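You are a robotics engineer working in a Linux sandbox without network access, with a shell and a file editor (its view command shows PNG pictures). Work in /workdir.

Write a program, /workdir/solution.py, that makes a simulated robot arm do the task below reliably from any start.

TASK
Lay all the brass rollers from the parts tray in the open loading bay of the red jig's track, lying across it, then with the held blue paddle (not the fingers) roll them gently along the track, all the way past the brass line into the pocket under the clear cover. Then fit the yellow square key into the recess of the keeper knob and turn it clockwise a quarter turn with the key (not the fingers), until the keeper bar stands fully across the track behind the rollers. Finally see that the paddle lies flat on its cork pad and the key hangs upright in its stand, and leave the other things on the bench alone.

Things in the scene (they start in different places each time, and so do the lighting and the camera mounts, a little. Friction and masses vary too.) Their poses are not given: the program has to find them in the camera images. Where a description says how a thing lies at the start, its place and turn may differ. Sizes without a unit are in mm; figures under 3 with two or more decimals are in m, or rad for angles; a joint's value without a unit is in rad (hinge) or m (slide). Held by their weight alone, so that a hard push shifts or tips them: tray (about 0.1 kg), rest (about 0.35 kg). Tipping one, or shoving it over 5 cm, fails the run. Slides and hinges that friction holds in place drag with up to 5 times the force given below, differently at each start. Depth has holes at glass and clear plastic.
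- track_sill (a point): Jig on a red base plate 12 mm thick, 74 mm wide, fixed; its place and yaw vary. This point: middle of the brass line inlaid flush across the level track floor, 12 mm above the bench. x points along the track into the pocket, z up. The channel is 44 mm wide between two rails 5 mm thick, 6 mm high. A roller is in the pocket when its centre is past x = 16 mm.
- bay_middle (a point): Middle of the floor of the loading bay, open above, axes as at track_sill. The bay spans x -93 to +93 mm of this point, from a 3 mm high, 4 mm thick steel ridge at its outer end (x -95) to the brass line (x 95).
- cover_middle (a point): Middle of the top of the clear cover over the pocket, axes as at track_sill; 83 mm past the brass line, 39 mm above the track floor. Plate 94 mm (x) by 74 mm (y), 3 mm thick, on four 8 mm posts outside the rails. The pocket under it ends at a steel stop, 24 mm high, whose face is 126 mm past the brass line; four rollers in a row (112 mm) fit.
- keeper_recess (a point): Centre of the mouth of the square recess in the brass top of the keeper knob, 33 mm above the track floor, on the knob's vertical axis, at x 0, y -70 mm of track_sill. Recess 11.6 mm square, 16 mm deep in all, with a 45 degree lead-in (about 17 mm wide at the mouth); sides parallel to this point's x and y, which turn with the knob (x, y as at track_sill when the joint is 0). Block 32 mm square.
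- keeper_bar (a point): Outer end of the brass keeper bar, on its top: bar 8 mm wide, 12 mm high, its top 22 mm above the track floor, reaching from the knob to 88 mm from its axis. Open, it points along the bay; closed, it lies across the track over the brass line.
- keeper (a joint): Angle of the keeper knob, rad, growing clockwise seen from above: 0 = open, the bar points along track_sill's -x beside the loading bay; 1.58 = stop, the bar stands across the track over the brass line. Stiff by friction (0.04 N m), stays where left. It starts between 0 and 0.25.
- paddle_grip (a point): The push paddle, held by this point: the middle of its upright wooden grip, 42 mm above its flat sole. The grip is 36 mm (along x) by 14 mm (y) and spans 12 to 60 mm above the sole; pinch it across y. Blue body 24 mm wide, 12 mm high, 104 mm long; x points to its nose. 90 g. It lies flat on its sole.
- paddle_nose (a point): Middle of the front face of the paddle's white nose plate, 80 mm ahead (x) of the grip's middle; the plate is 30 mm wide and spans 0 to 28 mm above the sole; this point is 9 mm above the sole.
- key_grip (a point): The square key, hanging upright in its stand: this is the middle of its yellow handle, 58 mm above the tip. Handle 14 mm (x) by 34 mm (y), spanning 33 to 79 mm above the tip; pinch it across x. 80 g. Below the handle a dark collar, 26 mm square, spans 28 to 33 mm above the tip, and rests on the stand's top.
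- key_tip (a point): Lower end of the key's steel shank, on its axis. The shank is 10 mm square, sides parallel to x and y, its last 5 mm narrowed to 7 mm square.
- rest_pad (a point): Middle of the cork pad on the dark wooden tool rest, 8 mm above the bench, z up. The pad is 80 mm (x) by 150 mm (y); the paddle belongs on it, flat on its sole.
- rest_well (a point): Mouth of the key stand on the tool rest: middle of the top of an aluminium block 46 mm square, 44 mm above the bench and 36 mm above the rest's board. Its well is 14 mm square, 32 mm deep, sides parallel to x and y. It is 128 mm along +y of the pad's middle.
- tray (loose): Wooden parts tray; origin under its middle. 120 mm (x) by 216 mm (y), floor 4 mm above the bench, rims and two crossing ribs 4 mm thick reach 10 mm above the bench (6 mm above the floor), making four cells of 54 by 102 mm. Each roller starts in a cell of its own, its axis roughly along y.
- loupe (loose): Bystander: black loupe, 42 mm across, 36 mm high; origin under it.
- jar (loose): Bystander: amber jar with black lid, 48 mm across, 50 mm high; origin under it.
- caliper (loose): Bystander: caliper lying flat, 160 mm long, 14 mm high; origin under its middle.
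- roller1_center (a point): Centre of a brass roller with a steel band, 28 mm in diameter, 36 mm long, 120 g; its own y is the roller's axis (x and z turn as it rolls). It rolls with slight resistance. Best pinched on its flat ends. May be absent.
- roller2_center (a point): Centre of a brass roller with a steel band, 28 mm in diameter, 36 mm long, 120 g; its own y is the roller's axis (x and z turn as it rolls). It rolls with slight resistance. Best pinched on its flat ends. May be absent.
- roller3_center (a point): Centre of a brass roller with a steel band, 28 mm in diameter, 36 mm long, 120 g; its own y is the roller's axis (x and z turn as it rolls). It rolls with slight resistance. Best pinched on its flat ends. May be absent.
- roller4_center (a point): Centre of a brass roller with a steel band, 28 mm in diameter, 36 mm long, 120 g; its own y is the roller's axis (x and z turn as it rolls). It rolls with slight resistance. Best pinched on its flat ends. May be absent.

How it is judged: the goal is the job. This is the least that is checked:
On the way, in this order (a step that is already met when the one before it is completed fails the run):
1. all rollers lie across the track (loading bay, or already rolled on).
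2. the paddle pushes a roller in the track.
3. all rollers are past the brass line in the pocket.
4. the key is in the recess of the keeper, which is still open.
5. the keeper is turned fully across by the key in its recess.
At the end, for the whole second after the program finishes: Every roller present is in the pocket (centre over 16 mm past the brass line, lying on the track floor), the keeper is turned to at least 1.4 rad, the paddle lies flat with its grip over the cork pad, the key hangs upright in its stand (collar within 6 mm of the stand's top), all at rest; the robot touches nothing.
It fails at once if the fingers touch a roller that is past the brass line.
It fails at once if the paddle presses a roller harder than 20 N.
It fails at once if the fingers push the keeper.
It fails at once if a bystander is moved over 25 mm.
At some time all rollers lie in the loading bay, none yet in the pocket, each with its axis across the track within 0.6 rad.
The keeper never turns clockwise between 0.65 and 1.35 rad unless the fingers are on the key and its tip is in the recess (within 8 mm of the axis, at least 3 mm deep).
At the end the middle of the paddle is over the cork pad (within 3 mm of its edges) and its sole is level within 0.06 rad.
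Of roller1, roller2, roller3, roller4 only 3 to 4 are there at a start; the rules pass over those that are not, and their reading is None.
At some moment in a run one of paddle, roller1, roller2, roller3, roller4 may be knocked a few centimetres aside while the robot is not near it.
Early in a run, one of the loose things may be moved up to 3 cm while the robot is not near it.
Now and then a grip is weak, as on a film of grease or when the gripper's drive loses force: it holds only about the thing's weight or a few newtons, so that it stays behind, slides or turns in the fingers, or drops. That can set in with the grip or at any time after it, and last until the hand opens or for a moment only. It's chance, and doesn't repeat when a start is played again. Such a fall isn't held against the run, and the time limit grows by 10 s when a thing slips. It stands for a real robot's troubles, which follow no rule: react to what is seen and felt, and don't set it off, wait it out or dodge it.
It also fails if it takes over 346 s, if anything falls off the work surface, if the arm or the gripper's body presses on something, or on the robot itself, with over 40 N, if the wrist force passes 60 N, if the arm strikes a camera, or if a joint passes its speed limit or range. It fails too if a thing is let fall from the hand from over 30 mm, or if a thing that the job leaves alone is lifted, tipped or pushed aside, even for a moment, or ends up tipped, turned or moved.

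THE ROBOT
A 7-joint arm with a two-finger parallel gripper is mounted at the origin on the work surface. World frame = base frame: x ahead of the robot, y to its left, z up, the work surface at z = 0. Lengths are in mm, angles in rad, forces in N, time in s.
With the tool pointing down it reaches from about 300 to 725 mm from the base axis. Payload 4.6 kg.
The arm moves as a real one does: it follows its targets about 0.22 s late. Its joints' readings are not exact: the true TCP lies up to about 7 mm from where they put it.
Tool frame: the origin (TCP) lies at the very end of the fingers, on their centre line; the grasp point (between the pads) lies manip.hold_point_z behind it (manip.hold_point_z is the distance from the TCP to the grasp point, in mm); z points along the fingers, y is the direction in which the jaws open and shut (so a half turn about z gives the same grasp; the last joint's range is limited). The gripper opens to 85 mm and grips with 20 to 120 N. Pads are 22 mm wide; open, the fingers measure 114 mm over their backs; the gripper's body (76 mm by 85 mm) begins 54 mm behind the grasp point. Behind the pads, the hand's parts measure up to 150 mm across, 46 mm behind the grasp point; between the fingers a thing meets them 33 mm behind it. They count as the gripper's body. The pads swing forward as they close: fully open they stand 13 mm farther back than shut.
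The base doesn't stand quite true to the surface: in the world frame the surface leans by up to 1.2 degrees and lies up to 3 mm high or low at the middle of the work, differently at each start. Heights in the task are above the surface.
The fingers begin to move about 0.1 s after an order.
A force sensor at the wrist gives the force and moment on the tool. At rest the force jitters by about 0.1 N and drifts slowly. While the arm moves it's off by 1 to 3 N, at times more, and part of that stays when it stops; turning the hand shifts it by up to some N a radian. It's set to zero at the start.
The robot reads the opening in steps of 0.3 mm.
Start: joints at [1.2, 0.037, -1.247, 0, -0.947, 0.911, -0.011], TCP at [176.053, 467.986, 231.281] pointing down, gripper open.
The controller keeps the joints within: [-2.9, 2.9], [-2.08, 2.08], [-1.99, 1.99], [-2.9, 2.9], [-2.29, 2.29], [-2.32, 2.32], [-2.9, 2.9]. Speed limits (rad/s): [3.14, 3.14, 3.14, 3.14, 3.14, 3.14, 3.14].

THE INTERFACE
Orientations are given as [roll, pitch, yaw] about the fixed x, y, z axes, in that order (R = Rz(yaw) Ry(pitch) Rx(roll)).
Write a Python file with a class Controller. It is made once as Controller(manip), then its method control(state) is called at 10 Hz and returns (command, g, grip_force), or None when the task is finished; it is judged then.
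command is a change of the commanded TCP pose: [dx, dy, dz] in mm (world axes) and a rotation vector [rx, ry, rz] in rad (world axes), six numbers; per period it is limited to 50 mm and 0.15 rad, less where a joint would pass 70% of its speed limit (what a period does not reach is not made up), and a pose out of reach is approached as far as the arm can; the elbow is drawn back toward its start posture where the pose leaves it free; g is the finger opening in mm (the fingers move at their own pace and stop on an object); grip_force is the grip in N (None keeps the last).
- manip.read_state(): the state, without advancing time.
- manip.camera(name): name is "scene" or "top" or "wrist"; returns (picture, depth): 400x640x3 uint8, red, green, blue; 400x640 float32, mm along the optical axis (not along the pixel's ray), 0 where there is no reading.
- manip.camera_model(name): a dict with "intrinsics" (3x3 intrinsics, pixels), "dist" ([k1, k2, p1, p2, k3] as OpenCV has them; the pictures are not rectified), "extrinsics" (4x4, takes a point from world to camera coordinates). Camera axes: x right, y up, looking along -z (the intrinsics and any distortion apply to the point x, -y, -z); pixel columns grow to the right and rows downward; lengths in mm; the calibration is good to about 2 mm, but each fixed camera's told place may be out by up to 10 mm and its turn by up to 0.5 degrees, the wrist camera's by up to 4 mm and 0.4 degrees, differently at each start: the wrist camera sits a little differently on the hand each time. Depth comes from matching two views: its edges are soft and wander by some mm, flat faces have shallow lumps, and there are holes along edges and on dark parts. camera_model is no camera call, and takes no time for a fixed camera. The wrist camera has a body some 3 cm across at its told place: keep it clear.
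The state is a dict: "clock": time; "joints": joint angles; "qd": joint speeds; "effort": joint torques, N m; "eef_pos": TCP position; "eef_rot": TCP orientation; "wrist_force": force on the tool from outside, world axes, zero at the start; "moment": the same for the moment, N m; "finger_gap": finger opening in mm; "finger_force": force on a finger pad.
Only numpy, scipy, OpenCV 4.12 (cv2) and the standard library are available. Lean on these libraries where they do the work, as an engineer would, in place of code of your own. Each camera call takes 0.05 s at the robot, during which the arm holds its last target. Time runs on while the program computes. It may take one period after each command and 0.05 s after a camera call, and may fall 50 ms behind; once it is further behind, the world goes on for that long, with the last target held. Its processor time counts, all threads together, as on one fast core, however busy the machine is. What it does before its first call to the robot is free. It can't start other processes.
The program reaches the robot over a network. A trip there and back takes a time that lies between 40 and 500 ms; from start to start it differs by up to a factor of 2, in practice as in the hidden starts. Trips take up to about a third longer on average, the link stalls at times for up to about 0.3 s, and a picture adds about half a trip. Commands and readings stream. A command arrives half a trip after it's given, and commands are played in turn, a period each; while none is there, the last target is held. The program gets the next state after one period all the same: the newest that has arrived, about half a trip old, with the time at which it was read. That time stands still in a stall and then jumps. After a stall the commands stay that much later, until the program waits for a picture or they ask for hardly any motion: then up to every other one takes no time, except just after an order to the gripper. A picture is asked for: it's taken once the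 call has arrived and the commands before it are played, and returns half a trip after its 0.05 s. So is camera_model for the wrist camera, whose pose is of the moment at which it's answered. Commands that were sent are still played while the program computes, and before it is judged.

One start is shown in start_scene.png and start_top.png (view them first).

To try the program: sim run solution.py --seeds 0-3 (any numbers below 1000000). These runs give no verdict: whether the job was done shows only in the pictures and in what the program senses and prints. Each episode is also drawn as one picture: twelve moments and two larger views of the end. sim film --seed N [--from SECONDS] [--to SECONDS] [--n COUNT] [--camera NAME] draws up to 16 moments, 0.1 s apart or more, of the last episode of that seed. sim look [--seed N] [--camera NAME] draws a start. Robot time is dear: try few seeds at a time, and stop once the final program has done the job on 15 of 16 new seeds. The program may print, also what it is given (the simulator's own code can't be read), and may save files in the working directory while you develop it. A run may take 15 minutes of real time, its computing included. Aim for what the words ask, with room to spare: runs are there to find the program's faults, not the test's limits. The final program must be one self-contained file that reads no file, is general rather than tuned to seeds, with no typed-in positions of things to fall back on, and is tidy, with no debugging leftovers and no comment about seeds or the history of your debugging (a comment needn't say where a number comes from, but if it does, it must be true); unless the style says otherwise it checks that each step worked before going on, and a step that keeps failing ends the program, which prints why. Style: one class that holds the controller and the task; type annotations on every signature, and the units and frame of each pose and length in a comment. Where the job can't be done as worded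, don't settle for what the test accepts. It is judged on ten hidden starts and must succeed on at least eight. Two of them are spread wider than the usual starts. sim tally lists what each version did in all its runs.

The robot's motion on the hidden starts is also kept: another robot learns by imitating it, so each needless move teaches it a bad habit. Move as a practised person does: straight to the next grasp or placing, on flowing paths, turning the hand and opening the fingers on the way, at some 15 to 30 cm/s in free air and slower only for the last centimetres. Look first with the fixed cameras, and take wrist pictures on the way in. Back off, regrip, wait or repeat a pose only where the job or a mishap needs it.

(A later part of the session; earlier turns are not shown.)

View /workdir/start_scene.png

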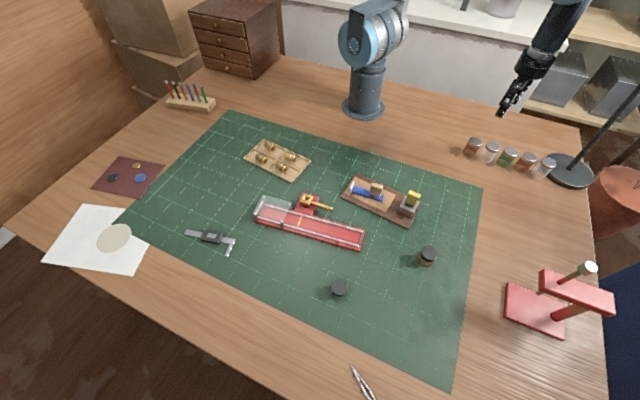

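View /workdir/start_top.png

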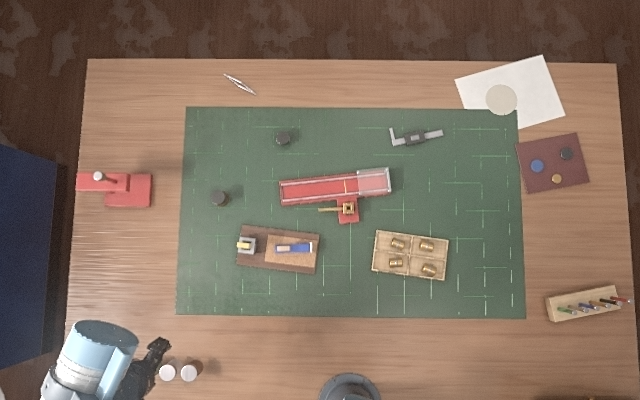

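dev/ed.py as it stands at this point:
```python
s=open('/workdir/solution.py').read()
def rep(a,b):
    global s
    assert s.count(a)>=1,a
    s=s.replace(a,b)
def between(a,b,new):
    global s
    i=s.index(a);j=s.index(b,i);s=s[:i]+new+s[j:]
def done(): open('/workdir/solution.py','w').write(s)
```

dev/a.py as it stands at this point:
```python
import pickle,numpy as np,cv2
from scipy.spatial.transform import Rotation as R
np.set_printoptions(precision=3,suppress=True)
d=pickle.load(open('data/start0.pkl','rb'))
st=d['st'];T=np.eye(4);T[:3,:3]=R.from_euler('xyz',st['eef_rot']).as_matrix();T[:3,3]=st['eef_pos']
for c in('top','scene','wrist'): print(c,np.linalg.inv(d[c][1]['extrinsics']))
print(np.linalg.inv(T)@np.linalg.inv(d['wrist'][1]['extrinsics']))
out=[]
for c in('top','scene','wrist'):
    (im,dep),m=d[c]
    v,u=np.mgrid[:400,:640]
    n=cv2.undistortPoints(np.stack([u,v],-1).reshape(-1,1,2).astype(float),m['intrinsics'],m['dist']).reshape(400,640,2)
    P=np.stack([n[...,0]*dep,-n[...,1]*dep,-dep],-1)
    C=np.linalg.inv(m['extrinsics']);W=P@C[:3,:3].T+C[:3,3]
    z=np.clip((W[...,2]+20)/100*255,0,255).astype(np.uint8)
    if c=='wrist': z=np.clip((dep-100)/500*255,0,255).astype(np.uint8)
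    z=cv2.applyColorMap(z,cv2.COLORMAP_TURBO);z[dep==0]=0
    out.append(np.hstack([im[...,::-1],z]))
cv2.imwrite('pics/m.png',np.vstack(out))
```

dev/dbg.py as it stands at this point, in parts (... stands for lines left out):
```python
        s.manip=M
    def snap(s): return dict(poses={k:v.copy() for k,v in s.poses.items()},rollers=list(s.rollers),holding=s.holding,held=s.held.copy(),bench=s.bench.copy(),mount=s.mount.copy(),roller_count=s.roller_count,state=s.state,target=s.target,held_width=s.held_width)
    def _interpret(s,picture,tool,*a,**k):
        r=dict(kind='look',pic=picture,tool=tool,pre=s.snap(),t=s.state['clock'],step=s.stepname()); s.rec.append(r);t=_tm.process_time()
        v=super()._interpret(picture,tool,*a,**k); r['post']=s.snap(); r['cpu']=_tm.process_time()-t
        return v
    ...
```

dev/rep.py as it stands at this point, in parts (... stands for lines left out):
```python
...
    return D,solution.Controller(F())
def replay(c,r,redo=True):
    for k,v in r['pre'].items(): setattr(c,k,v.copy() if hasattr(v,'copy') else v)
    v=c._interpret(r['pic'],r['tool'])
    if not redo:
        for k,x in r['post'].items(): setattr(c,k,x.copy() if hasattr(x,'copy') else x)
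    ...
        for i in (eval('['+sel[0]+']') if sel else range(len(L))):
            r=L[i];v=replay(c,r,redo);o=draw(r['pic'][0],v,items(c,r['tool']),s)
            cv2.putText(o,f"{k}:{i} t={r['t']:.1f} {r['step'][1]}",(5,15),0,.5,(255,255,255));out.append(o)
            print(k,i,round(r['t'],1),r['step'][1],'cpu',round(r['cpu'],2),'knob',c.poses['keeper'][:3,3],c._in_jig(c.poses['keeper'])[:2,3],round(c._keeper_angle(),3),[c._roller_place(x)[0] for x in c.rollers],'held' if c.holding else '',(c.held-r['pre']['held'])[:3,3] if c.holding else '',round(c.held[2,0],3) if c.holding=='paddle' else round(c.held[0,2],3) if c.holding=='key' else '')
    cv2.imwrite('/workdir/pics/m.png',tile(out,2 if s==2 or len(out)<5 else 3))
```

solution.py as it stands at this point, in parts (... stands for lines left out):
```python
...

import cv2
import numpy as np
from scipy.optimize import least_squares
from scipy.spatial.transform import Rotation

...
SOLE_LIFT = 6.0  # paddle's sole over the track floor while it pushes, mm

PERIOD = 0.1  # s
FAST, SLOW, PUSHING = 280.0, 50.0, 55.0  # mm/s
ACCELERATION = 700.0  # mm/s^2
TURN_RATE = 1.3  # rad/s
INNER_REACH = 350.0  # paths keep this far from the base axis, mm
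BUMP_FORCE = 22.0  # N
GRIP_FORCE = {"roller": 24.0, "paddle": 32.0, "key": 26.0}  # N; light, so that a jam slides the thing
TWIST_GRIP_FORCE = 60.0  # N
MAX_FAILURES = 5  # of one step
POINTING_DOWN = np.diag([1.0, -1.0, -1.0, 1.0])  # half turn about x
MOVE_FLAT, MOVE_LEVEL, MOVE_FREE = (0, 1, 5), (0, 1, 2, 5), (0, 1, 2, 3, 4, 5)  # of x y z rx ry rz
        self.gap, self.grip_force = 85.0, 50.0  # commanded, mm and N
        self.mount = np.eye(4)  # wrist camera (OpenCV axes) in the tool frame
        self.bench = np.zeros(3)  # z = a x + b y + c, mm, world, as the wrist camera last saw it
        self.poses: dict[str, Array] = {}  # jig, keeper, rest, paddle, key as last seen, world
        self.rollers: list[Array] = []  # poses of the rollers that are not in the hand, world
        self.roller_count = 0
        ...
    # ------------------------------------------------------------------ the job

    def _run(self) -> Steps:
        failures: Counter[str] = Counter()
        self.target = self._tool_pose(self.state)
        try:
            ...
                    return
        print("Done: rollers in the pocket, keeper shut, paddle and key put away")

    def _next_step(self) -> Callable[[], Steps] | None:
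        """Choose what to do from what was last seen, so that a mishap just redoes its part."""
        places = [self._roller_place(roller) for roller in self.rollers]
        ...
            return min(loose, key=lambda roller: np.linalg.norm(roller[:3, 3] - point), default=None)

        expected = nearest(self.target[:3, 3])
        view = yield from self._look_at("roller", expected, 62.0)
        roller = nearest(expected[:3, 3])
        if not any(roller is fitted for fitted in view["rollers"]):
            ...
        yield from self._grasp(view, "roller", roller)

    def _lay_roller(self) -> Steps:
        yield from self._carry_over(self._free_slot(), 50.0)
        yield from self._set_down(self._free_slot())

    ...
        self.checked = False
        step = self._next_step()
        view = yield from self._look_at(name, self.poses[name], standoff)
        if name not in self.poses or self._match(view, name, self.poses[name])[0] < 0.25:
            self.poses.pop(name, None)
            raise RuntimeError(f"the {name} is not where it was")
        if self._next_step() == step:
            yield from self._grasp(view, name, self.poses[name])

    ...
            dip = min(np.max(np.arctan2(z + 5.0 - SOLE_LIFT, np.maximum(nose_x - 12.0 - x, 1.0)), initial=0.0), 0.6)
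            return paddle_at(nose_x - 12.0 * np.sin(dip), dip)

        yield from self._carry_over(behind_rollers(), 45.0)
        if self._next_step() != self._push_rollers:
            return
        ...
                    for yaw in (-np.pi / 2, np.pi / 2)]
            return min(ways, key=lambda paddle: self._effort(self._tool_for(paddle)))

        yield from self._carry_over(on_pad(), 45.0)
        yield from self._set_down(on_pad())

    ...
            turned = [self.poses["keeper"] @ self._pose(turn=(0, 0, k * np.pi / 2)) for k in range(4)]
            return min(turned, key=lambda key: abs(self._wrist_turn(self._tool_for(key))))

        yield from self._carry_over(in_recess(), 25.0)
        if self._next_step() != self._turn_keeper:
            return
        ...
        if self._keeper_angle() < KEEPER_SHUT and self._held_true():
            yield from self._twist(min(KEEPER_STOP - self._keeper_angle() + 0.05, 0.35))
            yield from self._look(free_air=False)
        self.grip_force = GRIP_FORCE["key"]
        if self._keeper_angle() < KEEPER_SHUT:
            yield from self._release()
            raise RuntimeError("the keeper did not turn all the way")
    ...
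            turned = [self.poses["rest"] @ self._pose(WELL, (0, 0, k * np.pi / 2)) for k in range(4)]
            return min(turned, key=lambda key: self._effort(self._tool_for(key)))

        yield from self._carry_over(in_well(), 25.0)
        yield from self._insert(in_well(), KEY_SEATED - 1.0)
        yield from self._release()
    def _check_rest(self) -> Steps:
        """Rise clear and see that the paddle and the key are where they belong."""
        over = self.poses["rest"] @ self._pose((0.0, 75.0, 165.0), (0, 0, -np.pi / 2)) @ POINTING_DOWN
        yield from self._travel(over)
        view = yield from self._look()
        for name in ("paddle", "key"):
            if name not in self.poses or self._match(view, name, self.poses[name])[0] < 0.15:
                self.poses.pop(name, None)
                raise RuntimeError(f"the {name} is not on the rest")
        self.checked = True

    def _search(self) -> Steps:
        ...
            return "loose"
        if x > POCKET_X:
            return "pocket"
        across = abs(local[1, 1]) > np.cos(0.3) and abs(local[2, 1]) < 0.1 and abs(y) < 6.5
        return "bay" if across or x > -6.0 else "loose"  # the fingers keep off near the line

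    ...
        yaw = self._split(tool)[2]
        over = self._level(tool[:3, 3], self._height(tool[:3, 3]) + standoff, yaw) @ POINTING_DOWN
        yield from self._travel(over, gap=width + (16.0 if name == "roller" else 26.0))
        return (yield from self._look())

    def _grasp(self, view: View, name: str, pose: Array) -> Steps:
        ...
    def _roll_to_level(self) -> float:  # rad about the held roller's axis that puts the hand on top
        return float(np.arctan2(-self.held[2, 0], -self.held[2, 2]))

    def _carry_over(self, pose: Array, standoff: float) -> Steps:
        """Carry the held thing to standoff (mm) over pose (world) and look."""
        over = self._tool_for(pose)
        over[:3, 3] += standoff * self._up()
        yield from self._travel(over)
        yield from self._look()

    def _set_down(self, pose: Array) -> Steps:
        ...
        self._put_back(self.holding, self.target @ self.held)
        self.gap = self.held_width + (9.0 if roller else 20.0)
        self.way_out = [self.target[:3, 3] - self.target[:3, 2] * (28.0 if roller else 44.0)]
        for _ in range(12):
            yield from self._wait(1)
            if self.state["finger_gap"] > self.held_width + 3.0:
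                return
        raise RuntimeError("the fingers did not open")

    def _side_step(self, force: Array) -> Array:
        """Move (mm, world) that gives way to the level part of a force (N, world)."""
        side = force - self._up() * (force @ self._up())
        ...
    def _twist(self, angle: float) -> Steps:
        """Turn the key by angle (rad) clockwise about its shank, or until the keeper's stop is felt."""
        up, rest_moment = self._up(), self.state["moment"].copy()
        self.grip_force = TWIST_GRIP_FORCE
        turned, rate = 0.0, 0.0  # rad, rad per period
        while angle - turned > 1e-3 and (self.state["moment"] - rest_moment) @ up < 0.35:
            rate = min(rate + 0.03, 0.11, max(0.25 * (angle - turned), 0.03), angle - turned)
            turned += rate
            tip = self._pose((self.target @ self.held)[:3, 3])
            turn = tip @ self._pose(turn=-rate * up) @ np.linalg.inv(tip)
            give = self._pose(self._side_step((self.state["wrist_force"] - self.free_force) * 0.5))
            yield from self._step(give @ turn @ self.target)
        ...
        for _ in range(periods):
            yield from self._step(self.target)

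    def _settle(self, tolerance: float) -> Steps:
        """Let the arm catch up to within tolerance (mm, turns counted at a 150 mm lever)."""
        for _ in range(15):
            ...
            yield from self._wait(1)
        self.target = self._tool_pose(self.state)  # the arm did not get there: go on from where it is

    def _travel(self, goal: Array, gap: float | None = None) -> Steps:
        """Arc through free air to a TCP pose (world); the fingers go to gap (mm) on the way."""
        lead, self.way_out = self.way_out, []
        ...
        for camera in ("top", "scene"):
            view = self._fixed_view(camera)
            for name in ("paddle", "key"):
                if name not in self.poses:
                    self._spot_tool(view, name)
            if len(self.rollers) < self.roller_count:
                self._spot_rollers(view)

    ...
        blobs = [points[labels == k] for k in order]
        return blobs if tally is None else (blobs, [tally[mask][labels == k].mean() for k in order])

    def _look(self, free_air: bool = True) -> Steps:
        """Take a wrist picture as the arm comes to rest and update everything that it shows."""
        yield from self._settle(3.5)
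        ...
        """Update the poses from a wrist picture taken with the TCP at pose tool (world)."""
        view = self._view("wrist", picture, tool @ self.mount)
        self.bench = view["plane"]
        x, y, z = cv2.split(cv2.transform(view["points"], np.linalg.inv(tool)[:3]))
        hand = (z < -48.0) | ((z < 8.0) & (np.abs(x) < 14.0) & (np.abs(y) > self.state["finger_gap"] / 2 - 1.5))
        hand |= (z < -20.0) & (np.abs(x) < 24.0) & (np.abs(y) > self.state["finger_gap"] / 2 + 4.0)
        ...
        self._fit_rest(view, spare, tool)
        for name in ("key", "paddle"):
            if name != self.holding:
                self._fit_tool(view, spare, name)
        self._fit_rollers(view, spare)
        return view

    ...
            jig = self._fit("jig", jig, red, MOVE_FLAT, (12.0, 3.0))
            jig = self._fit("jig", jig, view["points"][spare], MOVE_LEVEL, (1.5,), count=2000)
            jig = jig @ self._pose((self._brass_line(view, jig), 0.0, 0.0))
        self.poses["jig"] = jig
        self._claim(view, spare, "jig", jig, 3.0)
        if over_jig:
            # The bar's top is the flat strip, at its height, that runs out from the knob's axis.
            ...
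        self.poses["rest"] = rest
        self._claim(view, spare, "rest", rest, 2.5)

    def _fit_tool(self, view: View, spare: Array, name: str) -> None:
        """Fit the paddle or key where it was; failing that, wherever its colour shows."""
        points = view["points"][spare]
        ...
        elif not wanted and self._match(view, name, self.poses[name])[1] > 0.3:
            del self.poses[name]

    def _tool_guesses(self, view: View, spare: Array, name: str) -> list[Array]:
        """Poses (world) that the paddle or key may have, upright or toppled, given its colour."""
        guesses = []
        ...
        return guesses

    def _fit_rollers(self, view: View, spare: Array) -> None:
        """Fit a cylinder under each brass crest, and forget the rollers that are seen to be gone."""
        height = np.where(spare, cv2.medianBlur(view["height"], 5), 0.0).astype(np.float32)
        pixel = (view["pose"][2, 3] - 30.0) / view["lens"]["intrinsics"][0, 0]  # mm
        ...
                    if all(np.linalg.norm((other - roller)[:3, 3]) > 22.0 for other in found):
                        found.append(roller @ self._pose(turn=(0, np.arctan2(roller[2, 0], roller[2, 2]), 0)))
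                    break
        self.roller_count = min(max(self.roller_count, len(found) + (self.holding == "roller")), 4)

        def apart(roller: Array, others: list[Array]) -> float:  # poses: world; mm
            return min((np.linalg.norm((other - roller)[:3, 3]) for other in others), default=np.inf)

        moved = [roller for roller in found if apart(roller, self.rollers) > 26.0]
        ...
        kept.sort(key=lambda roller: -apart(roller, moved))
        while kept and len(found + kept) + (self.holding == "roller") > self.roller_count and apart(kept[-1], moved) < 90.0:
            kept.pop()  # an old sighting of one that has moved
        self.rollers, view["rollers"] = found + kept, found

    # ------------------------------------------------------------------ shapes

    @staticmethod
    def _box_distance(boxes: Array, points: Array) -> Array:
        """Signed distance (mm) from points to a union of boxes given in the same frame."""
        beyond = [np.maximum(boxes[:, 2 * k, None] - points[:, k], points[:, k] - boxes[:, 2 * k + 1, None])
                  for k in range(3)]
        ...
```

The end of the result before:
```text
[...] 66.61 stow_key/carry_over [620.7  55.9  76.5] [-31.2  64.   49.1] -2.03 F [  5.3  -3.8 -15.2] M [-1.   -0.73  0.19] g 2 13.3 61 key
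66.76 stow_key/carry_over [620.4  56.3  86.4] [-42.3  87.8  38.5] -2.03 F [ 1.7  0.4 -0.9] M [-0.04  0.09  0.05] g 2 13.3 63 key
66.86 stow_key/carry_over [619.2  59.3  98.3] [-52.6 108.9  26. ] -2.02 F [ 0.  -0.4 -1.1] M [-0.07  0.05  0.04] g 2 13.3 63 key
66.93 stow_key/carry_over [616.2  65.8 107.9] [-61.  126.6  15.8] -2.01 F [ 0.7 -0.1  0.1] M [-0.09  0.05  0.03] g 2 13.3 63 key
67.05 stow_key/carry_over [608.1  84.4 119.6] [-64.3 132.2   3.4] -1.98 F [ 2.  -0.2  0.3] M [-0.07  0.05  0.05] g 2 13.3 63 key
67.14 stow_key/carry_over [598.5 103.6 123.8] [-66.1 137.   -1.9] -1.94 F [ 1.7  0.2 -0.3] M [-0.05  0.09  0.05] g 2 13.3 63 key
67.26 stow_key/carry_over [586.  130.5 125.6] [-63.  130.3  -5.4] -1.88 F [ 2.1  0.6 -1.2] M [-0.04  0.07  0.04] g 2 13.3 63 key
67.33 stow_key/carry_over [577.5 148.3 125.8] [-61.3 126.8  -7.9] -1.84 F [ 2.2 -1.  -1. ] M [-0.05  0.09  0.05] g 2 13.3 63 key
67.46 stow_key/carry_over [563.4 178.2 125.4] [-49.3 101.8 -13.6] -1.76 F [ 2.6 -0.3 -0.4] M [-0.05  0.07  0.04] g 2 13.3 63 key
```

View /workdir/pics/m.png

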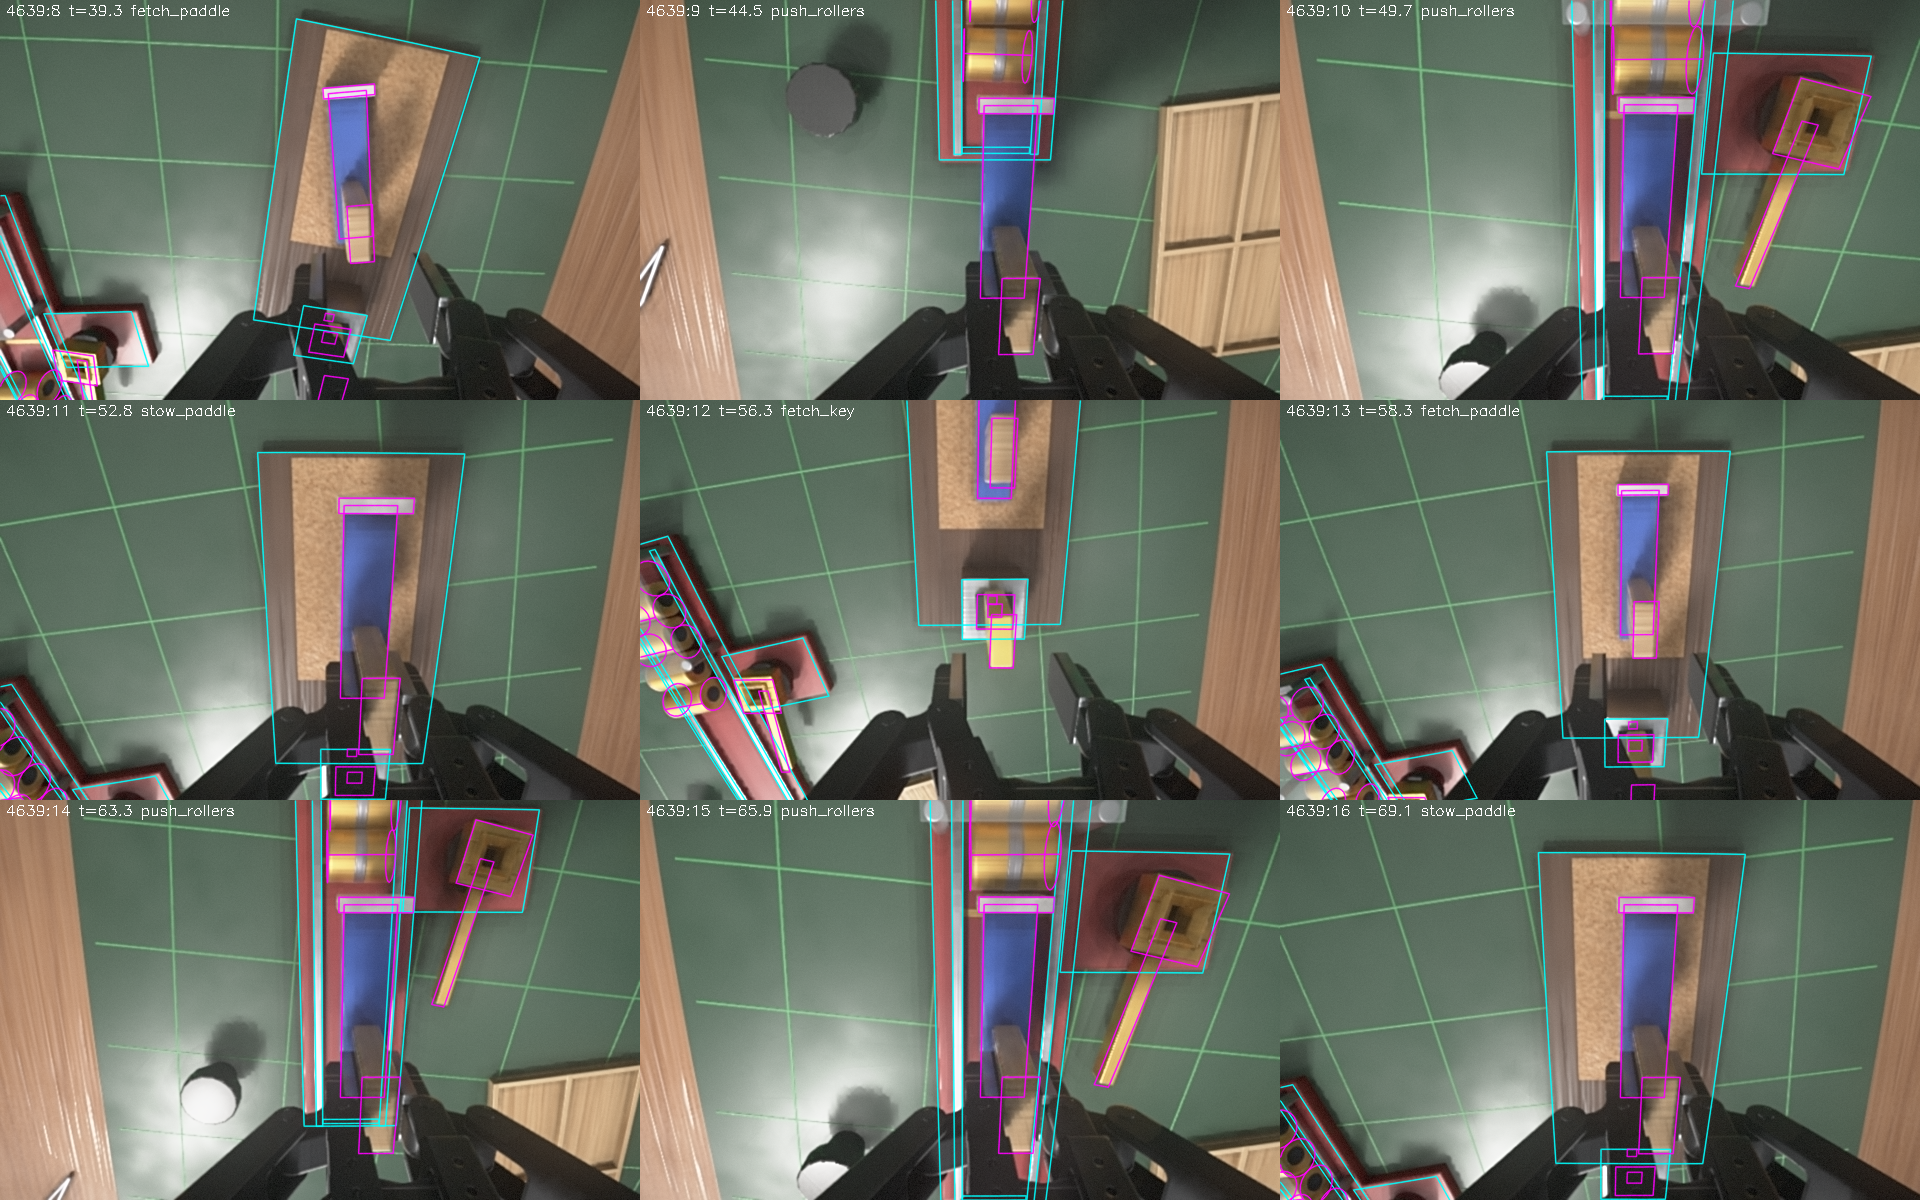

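```bash
cd /workdir; python3 dev/rep.py 4639:17,18,19 7668:9,10,11,12,13,14 -o; python3 - <<'E'
import sys;sys.path.insert(0,'dev')
from rep import *
D,c=load(4639)
for r in D['rec']:
    if r['kind']=='look' and 44<r['t']<80:
        p=r['post'];print(round(r['t'],1),list(p['poses']),[(np.linalg.inv(p['poses']['jig'])@x)[:3,3].round(1) for x in p['rollers']])
E
sim film --seed 14 --from 48 --to 74 --n 16 --camera top
```

View /workdir/pics/m.png

```text
4639 17 72.7 fetch_key cpu 0.28 knob [641.13   3.27  52.84] [  0. -70.] 0.212 ['p', 'p', 'p']   
4639 18 74.5 search cpu 0.22 knob [641.11   3.28  52.85] [  0. -70.] 0.212 ['p', 'p', 'p']   
4639 19 78.8 search cpu 0.02 knob [641.32   2.83  50.19] [ -0. -70.] 0.212 ['p', 'p', 'p']   
7668 9 42.0 stow_paddle cpu 0.05 knob [591.64  68.47  50.94] [ -0. -70.] 0.193 ['p', 'p', 'p'] held [-0.39 -0.   -0.13] -0.002
7668 10 47.6 fetch_key cpu 0.31 knob [591.54  68.19  49.51] [  0. -70.] 0.193 ['p', 'p', 'p']   
7668 11 51.5 fetch_paddle cpu 0.06 knob [591.64  68.44  50.93] [  0. -70.] 0.193 ['p', 'p', 'p']   
7668 12 55.5 stow_paddle cpu 0.05 knob [591.63  68.47  50.92] [  0. -70.] 0.193 ['p', 'p', 'p'] held [-0.21  0.    1.07] -0.002
7668 13 59.0 fetch_key cpu 0.26 knob [591.65  68.4   50.93] [ -0. -70.] 0.193 ['p', 'p', 'p']   
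7668 14 63.5 turn_keeper cpu 0.1 knob [591.75  66.63  49.63] [  0. -70.] 0.188 ['p', 'p', 'p'] held [ 0.18 -0.    0.82] -0.003
44.5 ['jig', 'keeper', 'paddle', 'rest', 'key'] [array([-134. ,    2.8,   14. ]), array([-40.4,  -1. ,  14. ]), array([-71.2,  -0.6,  14. ]), array([-101.8,   -0.8,   13.7])]
49.7 ['jig', 'keeper', 'paddle', 'rest', 'key'] [array([25.5,  0.4, 14. ]), array([53.5,  1.4, 13.8]), array([81.5,  1.4, 13.7]), array([109.5,   1.5,  13.6])]
52.8 ['jig', 'keeper', 'paddle', 'rest', 'key'] [array([25.5,  0.4, 11.5]), array([53.6,  1.3, 11.1]), array([81.6,  1.4, 10.8]), array([109.6,   1.4,  10.5])]
56.3 ['jig', 'keeper', 'paddle', 'rest', 'key'] [array([ 3.5,  0.4, 12.7]), array([53.5,  1.3, 10. ]), array([81.5,  1.4,  9.8]), array([109.5,   1.5,   9.6])]
58.3 ['jig', 'keeper', 'paddle', 'rest', 'key'] [array([ 3.6,  0.4, 13.8]), array([53.6,  1.3, 11. ]), array([81.6,  1.4, 10.7]), array([109.6,   1.5,  10.4])]
63.3 ['jig', 'keeper', 'paddle', 'rest', 'key'] [array([ 2.1,  0.6, 14.1]), array([29.8, -1. , 13.9]), array([81.2,  0.6, 13.7]), array([109.2,   0.6,  13.6])]
65.9 ['jig', 'keeper', 'paddle', 'rest', 'key'] [array([26.1,  0.8, 14. ]), array([52.6,  0.8, 14. ]), array([80.6,  0.9, 14. ]), array([108.6,   1. ,  13.9])]
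69.1 ['jig', 'keeper', 'paddle', 'rest', 'key'] [array([26.2,  0.7, 11.5]), array([52.6,  0.7, 11.3]), array([80.6,  0.8, 11.1]), array([108.6,   0.9,  10.9])]
72.7 ['jig', 'keeper', 'paddle', 'rest', 'key'] [array([28.4,  1.4, 13.2]), array([80.6,  0.8, 10.3]), array([108.6,   0.9,  10.1])]
74.5 ['jig', 'keeper', 'paddle', 'rest', 'key'] [array([27.9,  0.9, 12.6]), array([80.6,  0.9, 10.2]), array([108.6,   1. ,  10.1])]
78.8 ['jig', 'keeper', 'paddle', 'rest', 'key'] [array([27.7,  0.9, 16.1]), array([80.4,  0.9, 14.5]), array([108.4,   1. ,  14.8])]
picture: /workdir/pics/part_2_14.png
```

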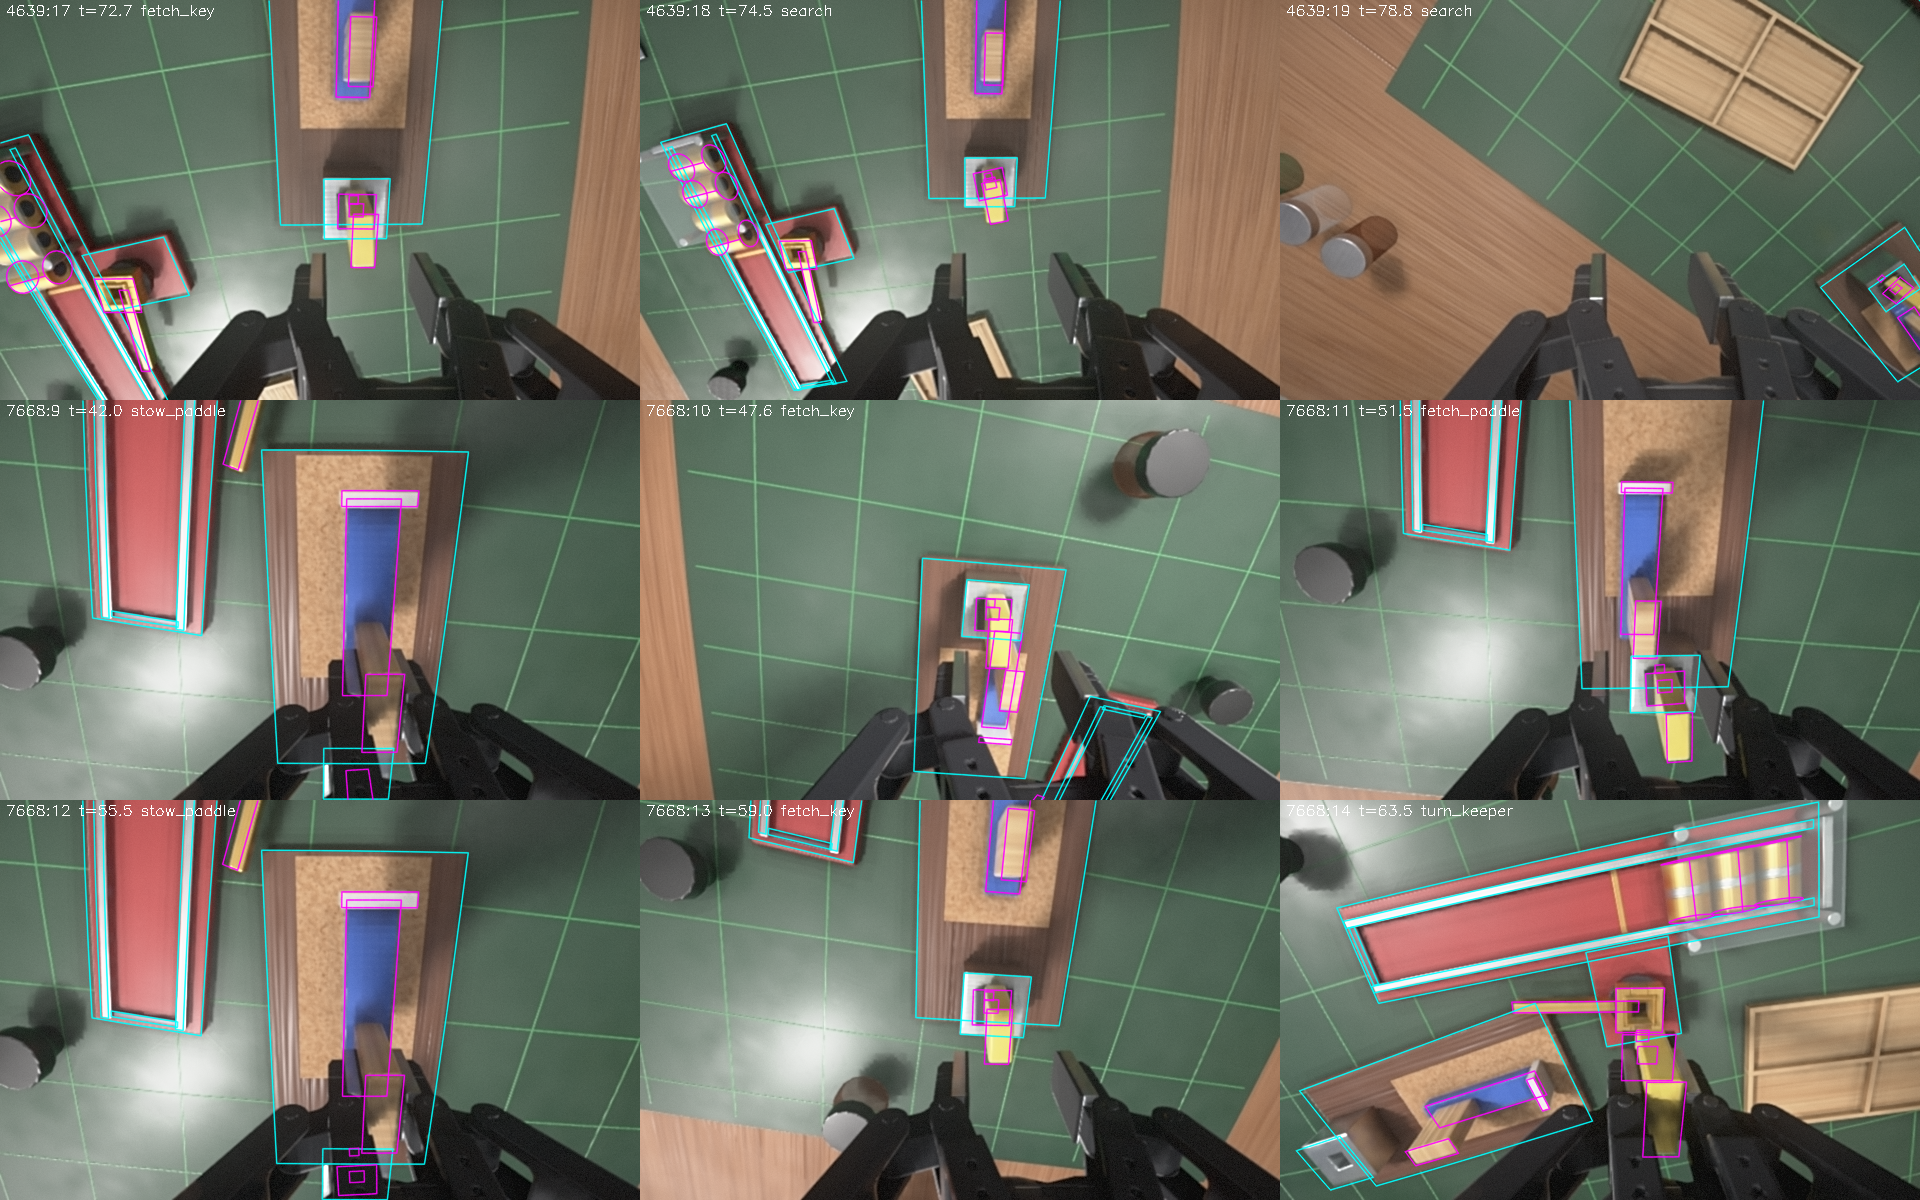

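```bash
cd /workdir; python3 - <<'E'
import sys;sys.path.insert(0,'dev')
from ed import *
rep("from scipy.optimize import least_squares","from scipy.optimize import least_squares, linear_sum_assignment")
rep('''"key": 26.0}  # N; light, so that a jam slides the thing
TWIST_GRIP_FORCE = 60.0  # N''','''"key": 30.0}  # N; light, so that a jam slides the thing''')
rep("        self.grip_force = TWIST_GRIP_FORCE\n","")
rep('''        self.grip_force = GRIP_FORCE["key"]
''','''        yield from self._twist(-0.12)  # take the load off the shank before it is drawn out
''')
between("        turned, rate = 0.0, 0.0","            tip = self._pose(",'''        left, rate = abs(angle), 0.03  # rad, rad per period
        while left > 1e-3 and (self.state["moment"] - rest_moment) @ up < 0.35:
            rate = min(rate + 0.03, 0.11, max(0.25 * left, 0.03 if angle > 0 else 0.06), left)
            left -= rate
''')
rep("self._pose(turn=-rate * up)","self._pose(turn=-np.sign(angle) * rate * up)")
rep("MAX_FAILURES = 5  # of one step","MAX_FAILURES, MAX_RUNS = 5, 14  # of one step")
between("        failures: Counter[str]","    def _next_step(",'''        runs: Counter[str] = Counter()
        failures: Counter[str] = Counter()
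        self.target = self._tool_pose(self.state)
        try:
            self._survey()
        except RuntimeError as trouble:
            print(f"Stopped: {trouble}")
            return
        while step := self._next_step():
            name = step.__name__.strip("_").replace("_", " ")
            if failures[name] >= MAX_FAILURES or runs[name] >= MAX_RUNS:
                print(f"Stopped: '{name}' keeps failing ({runs[name]} tries, {failures[name]} mishaps)")
                return
            runs[name] += 1
            try:
                yield from step()
            except RuntimeError as trouble:
                failures[name] += 1
                print(f"{self.state['clock']:.1f} s, {name}: {trouble}")
        print("Done: rollers in the pocket, keeper shut, paddle and key put away")

''')
rep("abs(local[2, 1]) < 0.1 and abs(y) < 6.5","abs(local[2, 1]) < 0.11 and abs(y) < 8.0")
between("        if name not in self.poses or self._match(view, name, self.poses[name])[0] < 0.25:","        if self._next_step() == step:",'''        if name not in self.poses:
            raise RuntimeError(f"the {name} is not where it was")
''')
between("        view = yield from self._look()\n        for name in (\"paddle\"","        self.checked = True",'''        yield from self._look(wanted=("paddle", "key"))
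        if "paddle" not in self.poses or "key" not in self.poses:
            raise RuntimeError("the paddle or the key is not on the rest")
''')
rep("        return (yield from self._look())","        return (yield from self._look(wanted=(name,), sink=True))")
rep('''        yield from self._travel(over)
        yield from self._look()
''','''        yield from self._travel(over)
        yield from self._look(sink=sink)
''')
rep('''def _carry_over(self, pose: Array, standoff: float) -> Steps:''','''def _carry_over(self, pose: Array, standoff: float, sink: bool = True) -> Steps:''')
rep("self._carry_over(self._free_slot(), 50.0)","self._carry_over(self._free_slot(), 58.0)")
rep("self._carry_over(on_pad(), 45.0)","self._carry_over(on_pad(), 58.0)")
rep("self._carry_over(behind_rollers(), 45.0)","self._carry_over(behind_rollers(), 56.0)")
rep("self._carry_over(in_recess(), 25.0)","self._carry_over(in_recess(), 25.0, sink=False)")
rep("self._carry_over(in_well(), 25.0)","self._carry_over(in_well(), 38.0)")
rep('self._look_at("roller", expected, 62.0)','self._look_at("roller", expected, 68.0)')
between("        for _ in range(12):\n            yield from self._wait(1)\n            if self.state[\"finger_gap\"] > self.held_width","    def _side_step(",'''        yield from self._wait(2)

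''')
between("    def _settle(","    def _travel(",'''    def _settle(self, tolerance: float, sink: bool = False) -> Steps:
        """Let the arm catch up to within tolerance (mm, turns counted at a 150 mm lever).

        With sink the hand goes on down meanwhile, and its lag in height does not count.
        """
        for period in range(15):
            tool = self._tool_pose(self.state)
            lag = np.linalg.norm((self.target - tool)[:2 if sink else 3, 3])
            if lag + 150.0 * Rotation.from_matrix(self.target[:3, :3].T @ tool[:3, :3]).magnitude() < tolerance:
                return
            yield from self._step(self._pose((0.0, 0.0, -SINK * PERIOD * (sink and period < 5))) @ self.target)
        self.target = self._tool_pose(self.state)  # the arm did not get there: go on from where it is

''')
rep("FAST, SLOW, PUSHING = 280.0, 50.0, 55.0  # mm/s","FAST, SLOW, PUSHING, SINK = 280.0, 50.0, 55.0, 45.0  # mm/s; SINK is the descent during a picture")
rep('''        self.poses: dict''','''        self.stations: list[tuple[Array, Array]] = []  # TCP point (mm, world) and bench plane, seen at rest
        self.poses: dict''')
between("    def _look(self,","        x, y, z = cv2.split(",'''    def _look(self, wanted: Sequence[str] = (), sink: bool = False, free_air: bool = True) -> Steps:
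        """Take a wrist picture as the arm arrives and update everything that it shows.

        With sink, the hand keeps descending where an earlier picture has fixed the bench's height,
        which then tells how high the camera was. A wanted tool that does not show counts as lost.
        """
        reaches = [np.linalg.norm((point - self.target[:3, 3])[:2]) for point, _ in self.stations]
        bench = self.stations[np.argmin(reaches)][1] if sink and min(reaches, default=np.inf) < 135.0 else None
        yield from self._settle(3.5, sink=bench is not None)
        before = self.state
        picture = self.manip.camera("wrist")
        self.state = self.manip.read_state()
        if free_air:
            self.free_force = self.state["wrist_force"].copy()
        # The picture is taken between the two readings, when the arm has nearly reached the second.
        first, last = self._tool_pose(before), self._tool_pose(self.state)
        tool = self._join(0.2 * first[:3, 3] + 0.8 * last[:3, 3], 0.2 * self._split(first) + 0.8 * self._split(last))
        view = self._interpret(picture, tool, bench, wanted)
        if bench is None:
            self.stations.append((tool[:3, 3], self.bench))
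        return view

    def _interpret(self, picture: tuple[Array, Array], tool: Array, bench: Array | None, wanted: Sequence[str]) -> View:
        """Update the poses from a wrist picture with the TCP at pose tool (world) over a bench plane."""
        view = self._view("wrist", picture, tool @ self.mount)
        if bench is not None:
            rise = float((bench - view["plane"]) @ (*tool[:2, 3], 1.0))  # mm
            tool = self._pose((0.0, 0.0, rise)) @ tool
            view["pose"] = tool @ self.mount
            view["points"][..., 2] += rise
            view["plane"][2] += rise
        self.bench = view["plane"]
''')
rep("self._fit_tool(view, spare, name)\n","self._fit_tool(view, spare, name, name in wanted)\n")
between("    def _fit_tool(","    def _tool_guesses(",'''    def _fit_tool(self, view: View, spare: Array, name: str, wanted: bool) -> None:
        """Fit the paddle or key where it was; failing that, wherever its colour shows."""
        points = view["points"][spare]

        def judged(guess: Array, free: Sequence[int]) -> tuple[float, Array]:  # poses: world
            pose = self._fit(name, guess, points, free, (6.0, 1.5))
            seen, refuted = self._match(view, name, pose)
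            return seen - 2.0 * refuted, pose

        fits = []
        if name in self.poses:
            if not wanted and self._match(view, name, self.poses[name])[1] < 0.2:
                self._claim(view, spare, name, self.poses[name], 8.0)
                return
            fits = [judged(self.poses[name], MOVE_LEVEL)]
        if not fits or fits[0][0] < 0.55:
            fits += [judged(guess, MOVE_FREE) for guess in self._tool_guesses(view, spare, name)]
        score, pose = max(fits, key=lambda fit: fit[0], default=(0.0, np.eye(4)))
        if score > 0.2 and np.cos(0.2) < pose[:3, 2] @ self._up() < np.cos(0.01):
            level = judged(self._level(pose[:3, 3], self._height(pose[:3, 3]), self._yaw(pose)), MOVE_LEVEL)
            score, pose = level if level[0] > score - 0.05 else (score, pose)
        view[name + "_score"] = score
        if score > (0.3 if wanted else 0.45):
            self.poses[name] = pose
            self._claim(view, spare, name, pose, 4.0)
        elif wanted:
            self.poses.pop(name, None)

''')
rep('''        self.poses["jig"] = jig
''','''        self.rollers = [roller if self._roller_place(roller) == "loose" else jig @ self._in_jig(roller)
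                        for roller in self.rollers]
        self.poses["jig"], view["over_jig"] = jig, over_jig
''')
rep('''                    break
        self.roller_count = min(''','''                    break
        view["rollers"] = found
        self._track_rollers(view, found)

    def _track_rollers(self, view: View, found: list[Array]) -> None:
        """Merge the rollers found in a view (poses, world) with the earlier sightings."""
        self.roller_count = min(''')
rep("Fit a cylinder under each brass crest, and forget the rollers that are seen to be gone.","Fit a cylinder under each brass crest.")
between("\n        def apart(roller","    # ------------------------------------------------------------------ shapes",'''        apart = np.array([[np.linalg.norm((new - old)[:3, 3]) for old in self.rollers] for new in found])
        apart = apart.reshape(len(found), len(self.rollers))  # mm
        pairs = {old: new for new, old in zip(*linear_sum_assignment(np.minimum(apart, 30.0))) if apart[new, old] < 26.0}
        moved = [new for new in range(len(found)) if new not in pairs.values()]
        rollers, unseen = [found[new] for new in moved], []
        for old, roller in enumerate(self.rollers):
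            place = self._roller_place(roller)
            if old in pairs:
                from_afar = place != "loose" and not view["over_jig"] and apart[pairs[old], old] < 9.0
                rollers.append(roller if from_afar else found[pairs[old]])
            elif place == "pocket" or self._match(view, "roller", roller)[1] < 0.5:
                unseen.append((apart[moved, old].min(initial=np.inf), old))
        # With more sightings than rollers, those nearest to one that has moved are out of date.
        surplus = len(rollers) + len(unseen) + (self.holding == "roller") - self.roller_count
        self.rollers = rollers + [self.rollers[old] for rank, (distance, old) in enumerate(sorted(unseen))
                                  if rank >= surplus or distance > 110.0]

''')
done()
s=open('dev/dbg.py').read()
s=s.replace("step=s.stepname());","step=s.stepname(),args=a);")
open('dev/dbg.py','w').write(s)
s=open('dev/rep.py').read()
s=s.replace("c._interpret(r['pic'],r['tool'])","c._interpret(r['pic'],r['tool'],*r.get('args',(None,('paddle',) if r['step'][1]=='fetch_paddle' else ('key',) if r['step'][1]=='fetch_key' else ('key','paddle') if r['step'][1]=='check_rest' else ())))\n    r['tool']=v['pose']@np.linalg.inv(c.mount)")
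s=s.replace("[c._roller_place(x)[0] for x in c.rollers],","''.join(c._roller_place(x)[0] for x in c.rollers),{k:round(x,2) for k,x in v.items() if 'score' in k},")
open('dev/rep.py','w').write(s)
E
python3 dev/rep.py 7668 4639:12,13,14,15,16,17 5787
```

```text
7668 0 4.5 fetch_roller cpu 0.05 knob [595.6   73.51  50.58] [  0. -70.] 0.12 lll {}   
7668 1 9.0 lay_roller cpu 0.06 knob [591.82  66.97  49.  ] [  0. -70.] 0.204 ll {} held [-0.77  0.    0.92] 
7668 2 13.4 fetch_roller cpu 0.03 knob [592.14  67.05  49.62] [  0. -70.] 0.204 llb {}   
7668 3 18.0 lay_roller cpu 0.07 knob [591.75  67.2   49.05] [  0. -70.] 0.205 bl {} held [-0.91 -0.    0.89] 
7668 4 22.4 fetch_roller cpu 0.03 knob [591.63  67.44  49.41] [ -0. -70.] 0.205 lbb {}   
7668 5 27.1 lay_roller cpu 0.1 knob [591.88  67.6   49.1 ] [  0. -70.] 0.199 bb {} held [-1.69 -0.    0.99] 
7668 6 30.7 fetch_paddle cpu 0.11 knob [591.89  67.53  50.86] [  0. -70.] 0.199 bbb {'paddle_score': 0.58}   
7668 7 34.6 push_rollers cpu 0.18 knob [592.76  67.64  56.96] [ -0. -70.] 0.199 bbb {} held [ 0.17 -0.    1.06] -0.002
7668 8 39.8 push_rollers cpu 0.06 knob [591.64  68.56  48.69] [  0. -70.] 0.193 ppp {} held [ 0.49 -0.    0.09] -0.005
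7668 9 42.0 stow_paddle cpu 0.05 knob [591.64  68.47  50.94] [ -0. -70.] 0.193 ppp {} held [-0.39 -0.   -0.13] -0.002
7668 10 47.6 fetch_key cpu 0.31 knob [591.54  68.19  49.51] [  0. -70.] 0.193 ppp {'key_score': 0.55, 'paddle_score': 0.38}   
7668 11 51.5 fetch_paddle cpu 0.06 knob [591.64  68.44  50.93] [  0. -70.] 0.193 ppp {'paddle_score': 0.53}   
7668 12 55.5 stow_paddle cpu 0.05 knob [591.63  68.47  50.92] [  0. -70.] 0.193 ppp {} held [-0.21  0.    1.07] -0.002
7668 13 59.0 fetch_key cpu 0.26 knob [591.65  68.4   50.93] [ -0. -70.] 0.193 ppp {'key_score': 0.48}   
7668 14 63.5 turn_keeper cpu 0.1 knob [591.75  66.63  49.63] [  0. -70.] 0.188 ppp {} held [ 0.18 -0.    0.82] -0.003
7668 15 68.8 turn_keeper cpu 0.06 knob [591.31  66.87  49.14] [  0. -70.] 1.622 ppp {} held [ 1.72 -0.    0.11] -0.029
7668 16 71.5 stow_key cpu 0.04 knob [591.29  66.74  51.  ] [  0. -70.] 1.622 ppp {} held [-1.37  0.   -0.01] -0.008
7668 17 76.0 check_rest cpu 0.2 knob [591.28  66.76  51.27] [  0. -70.] 1.622 ppp {'key_score': 0.43, 'paddle_score': 0.67}   
4639 12 56.3 fetch_key cpu 0.27 knob [641.08   3.46  52.89] [  0. -70.] 0.212 bppp {'key_score': 0.47}   
4639 13 58.3 fetch_paddle cpu 0.06 knob [641.12   3.58  51.94] [  0. -70.] 0.212 bppp {'paddle_score': 0.66}   
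4639 14 63.3 push_rollers cpu 0.07 knob [641.82   2.91  49.49] [  0. -70.] 0.216 bppp {} held [-0.19 -0.    0.64] -0.0
4639 15 65.9 push_rollers cpu 0.08 knob [641.14   3.13  49.41] [ -0. -70.] 0.212 pppp {} held [0.12 0.   0.02] -0.001
4639 16 69.1 stow_paddle cpu 0.04 knob [641.19   3.37  51.86] [ -0. -70.] 0.212 pppp {} held [-0.14  0.   -0.1 ] -0.0
4639 17 72.7 fetch_key cpu 0.28 knob [641.13   3.27  52.84] [  0. -70.] 0.212 pppp {'key_score': 0.46}   
5787 0 4.8 fetch_roller cpu 0.05 knob [611.13  63.71  50.81] [  0. -70.] 0.12 llll {}   
5787 1 9.2 lay_roller cpu 0.06 knob [620.99  55.44  50.07] [  0. -70.] 0.181 lll {} held [-0.44  0.    0.37] 
5787 2 13.6 fetch_roller cpu 0.04 knob [621.49  55.59  51.43] [ -0. -70.] 0.181 lllb {}   
5787 3 18.0 lay_roller cpu 0.07 knob [621.41  55.31  49.93] [  0. -70.] 0.172 bll {} held [-0.26 -0.    0.39] 
5787 4 22.5 fetch_roller cpu 0.04 knob [622.1   55.38  52.44] [  0. -70.] 0.172 llbb {}   
5787 5 27.2 lay_roller cpu 0.07 knob [621.4   55.54  49.89] [ -0. -70.] 0.168 bbl {} held [-0.43  0.    0.55] 
5787 6 32.0 fetch_roller cpu 0.02 knob [622.18  55.6   52.68] [  0. -70.] 0.168 lbbb {}   
5787 7 37.0 lay_roller cpu 0.07 knob [621.5   54.49  49.77] [ -0. -70.] 0.17 bbb {} held [0.19 0.   0.09] 
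5787 8 40.9 fetch_paddle cpu 0.08 knob [621.49  54.47  52.55] [  0. -70.] 0.17 bbbb {'paddle_score': 0.59}   
5787 9 45.3 push_rollers cpu 0.07 knob [622.34  56.39  49.32] [  0. -70.] 0.17 bbbb {} held [0.39 0.   0.19] 0.001
5787 10 50.5 push_rollers cpu 0.1 knob [620.97  56.81  50.01] [  0. -70.] 0.174 pppp {} held [ 0.44 -0.    0.03] -0.0
5787 11 52.8 stow_paddle cpu 0.05 knob [620.99  56.73  52.67] [  0. -70.] 0.174 pppp {} held [-0.59  0.   -0.15] 0.002
5787 12 56.3 fetch_key cpu 0.24 knob [620.99  56.67  51.63] [  0. -70.] 0.174 pppp {'key_score': 0.52}   
5787 13 61.1 turn_keeper cpu 0.08 knob [621.32  55.63  50.74] [ -0. -70.] 0.164 pppp {} held [ 0.84 -0.   -0.24] -0.011
5787 14 66.1 turn_keeper cpu 0.09 knob [621.57  55.33  50.75] [  0. -70.] 1.615 pppp {} held [1.92 0.   0.07] -0.041
5787 15 68.6 stow_key cpu 0.05 knob [621.61  55.13  52.03] [  0. -70.] 1.615 pppp {} held [-1.57 -0.   -0.  ] -0.017
5787 16 73.2 check_rest cpu 0.05 knob [621.6   55.14  51.6 ] [  0. -70.] 1.615 pppp {'key_score': 0.5, 'paddle_score': 0.72}
```

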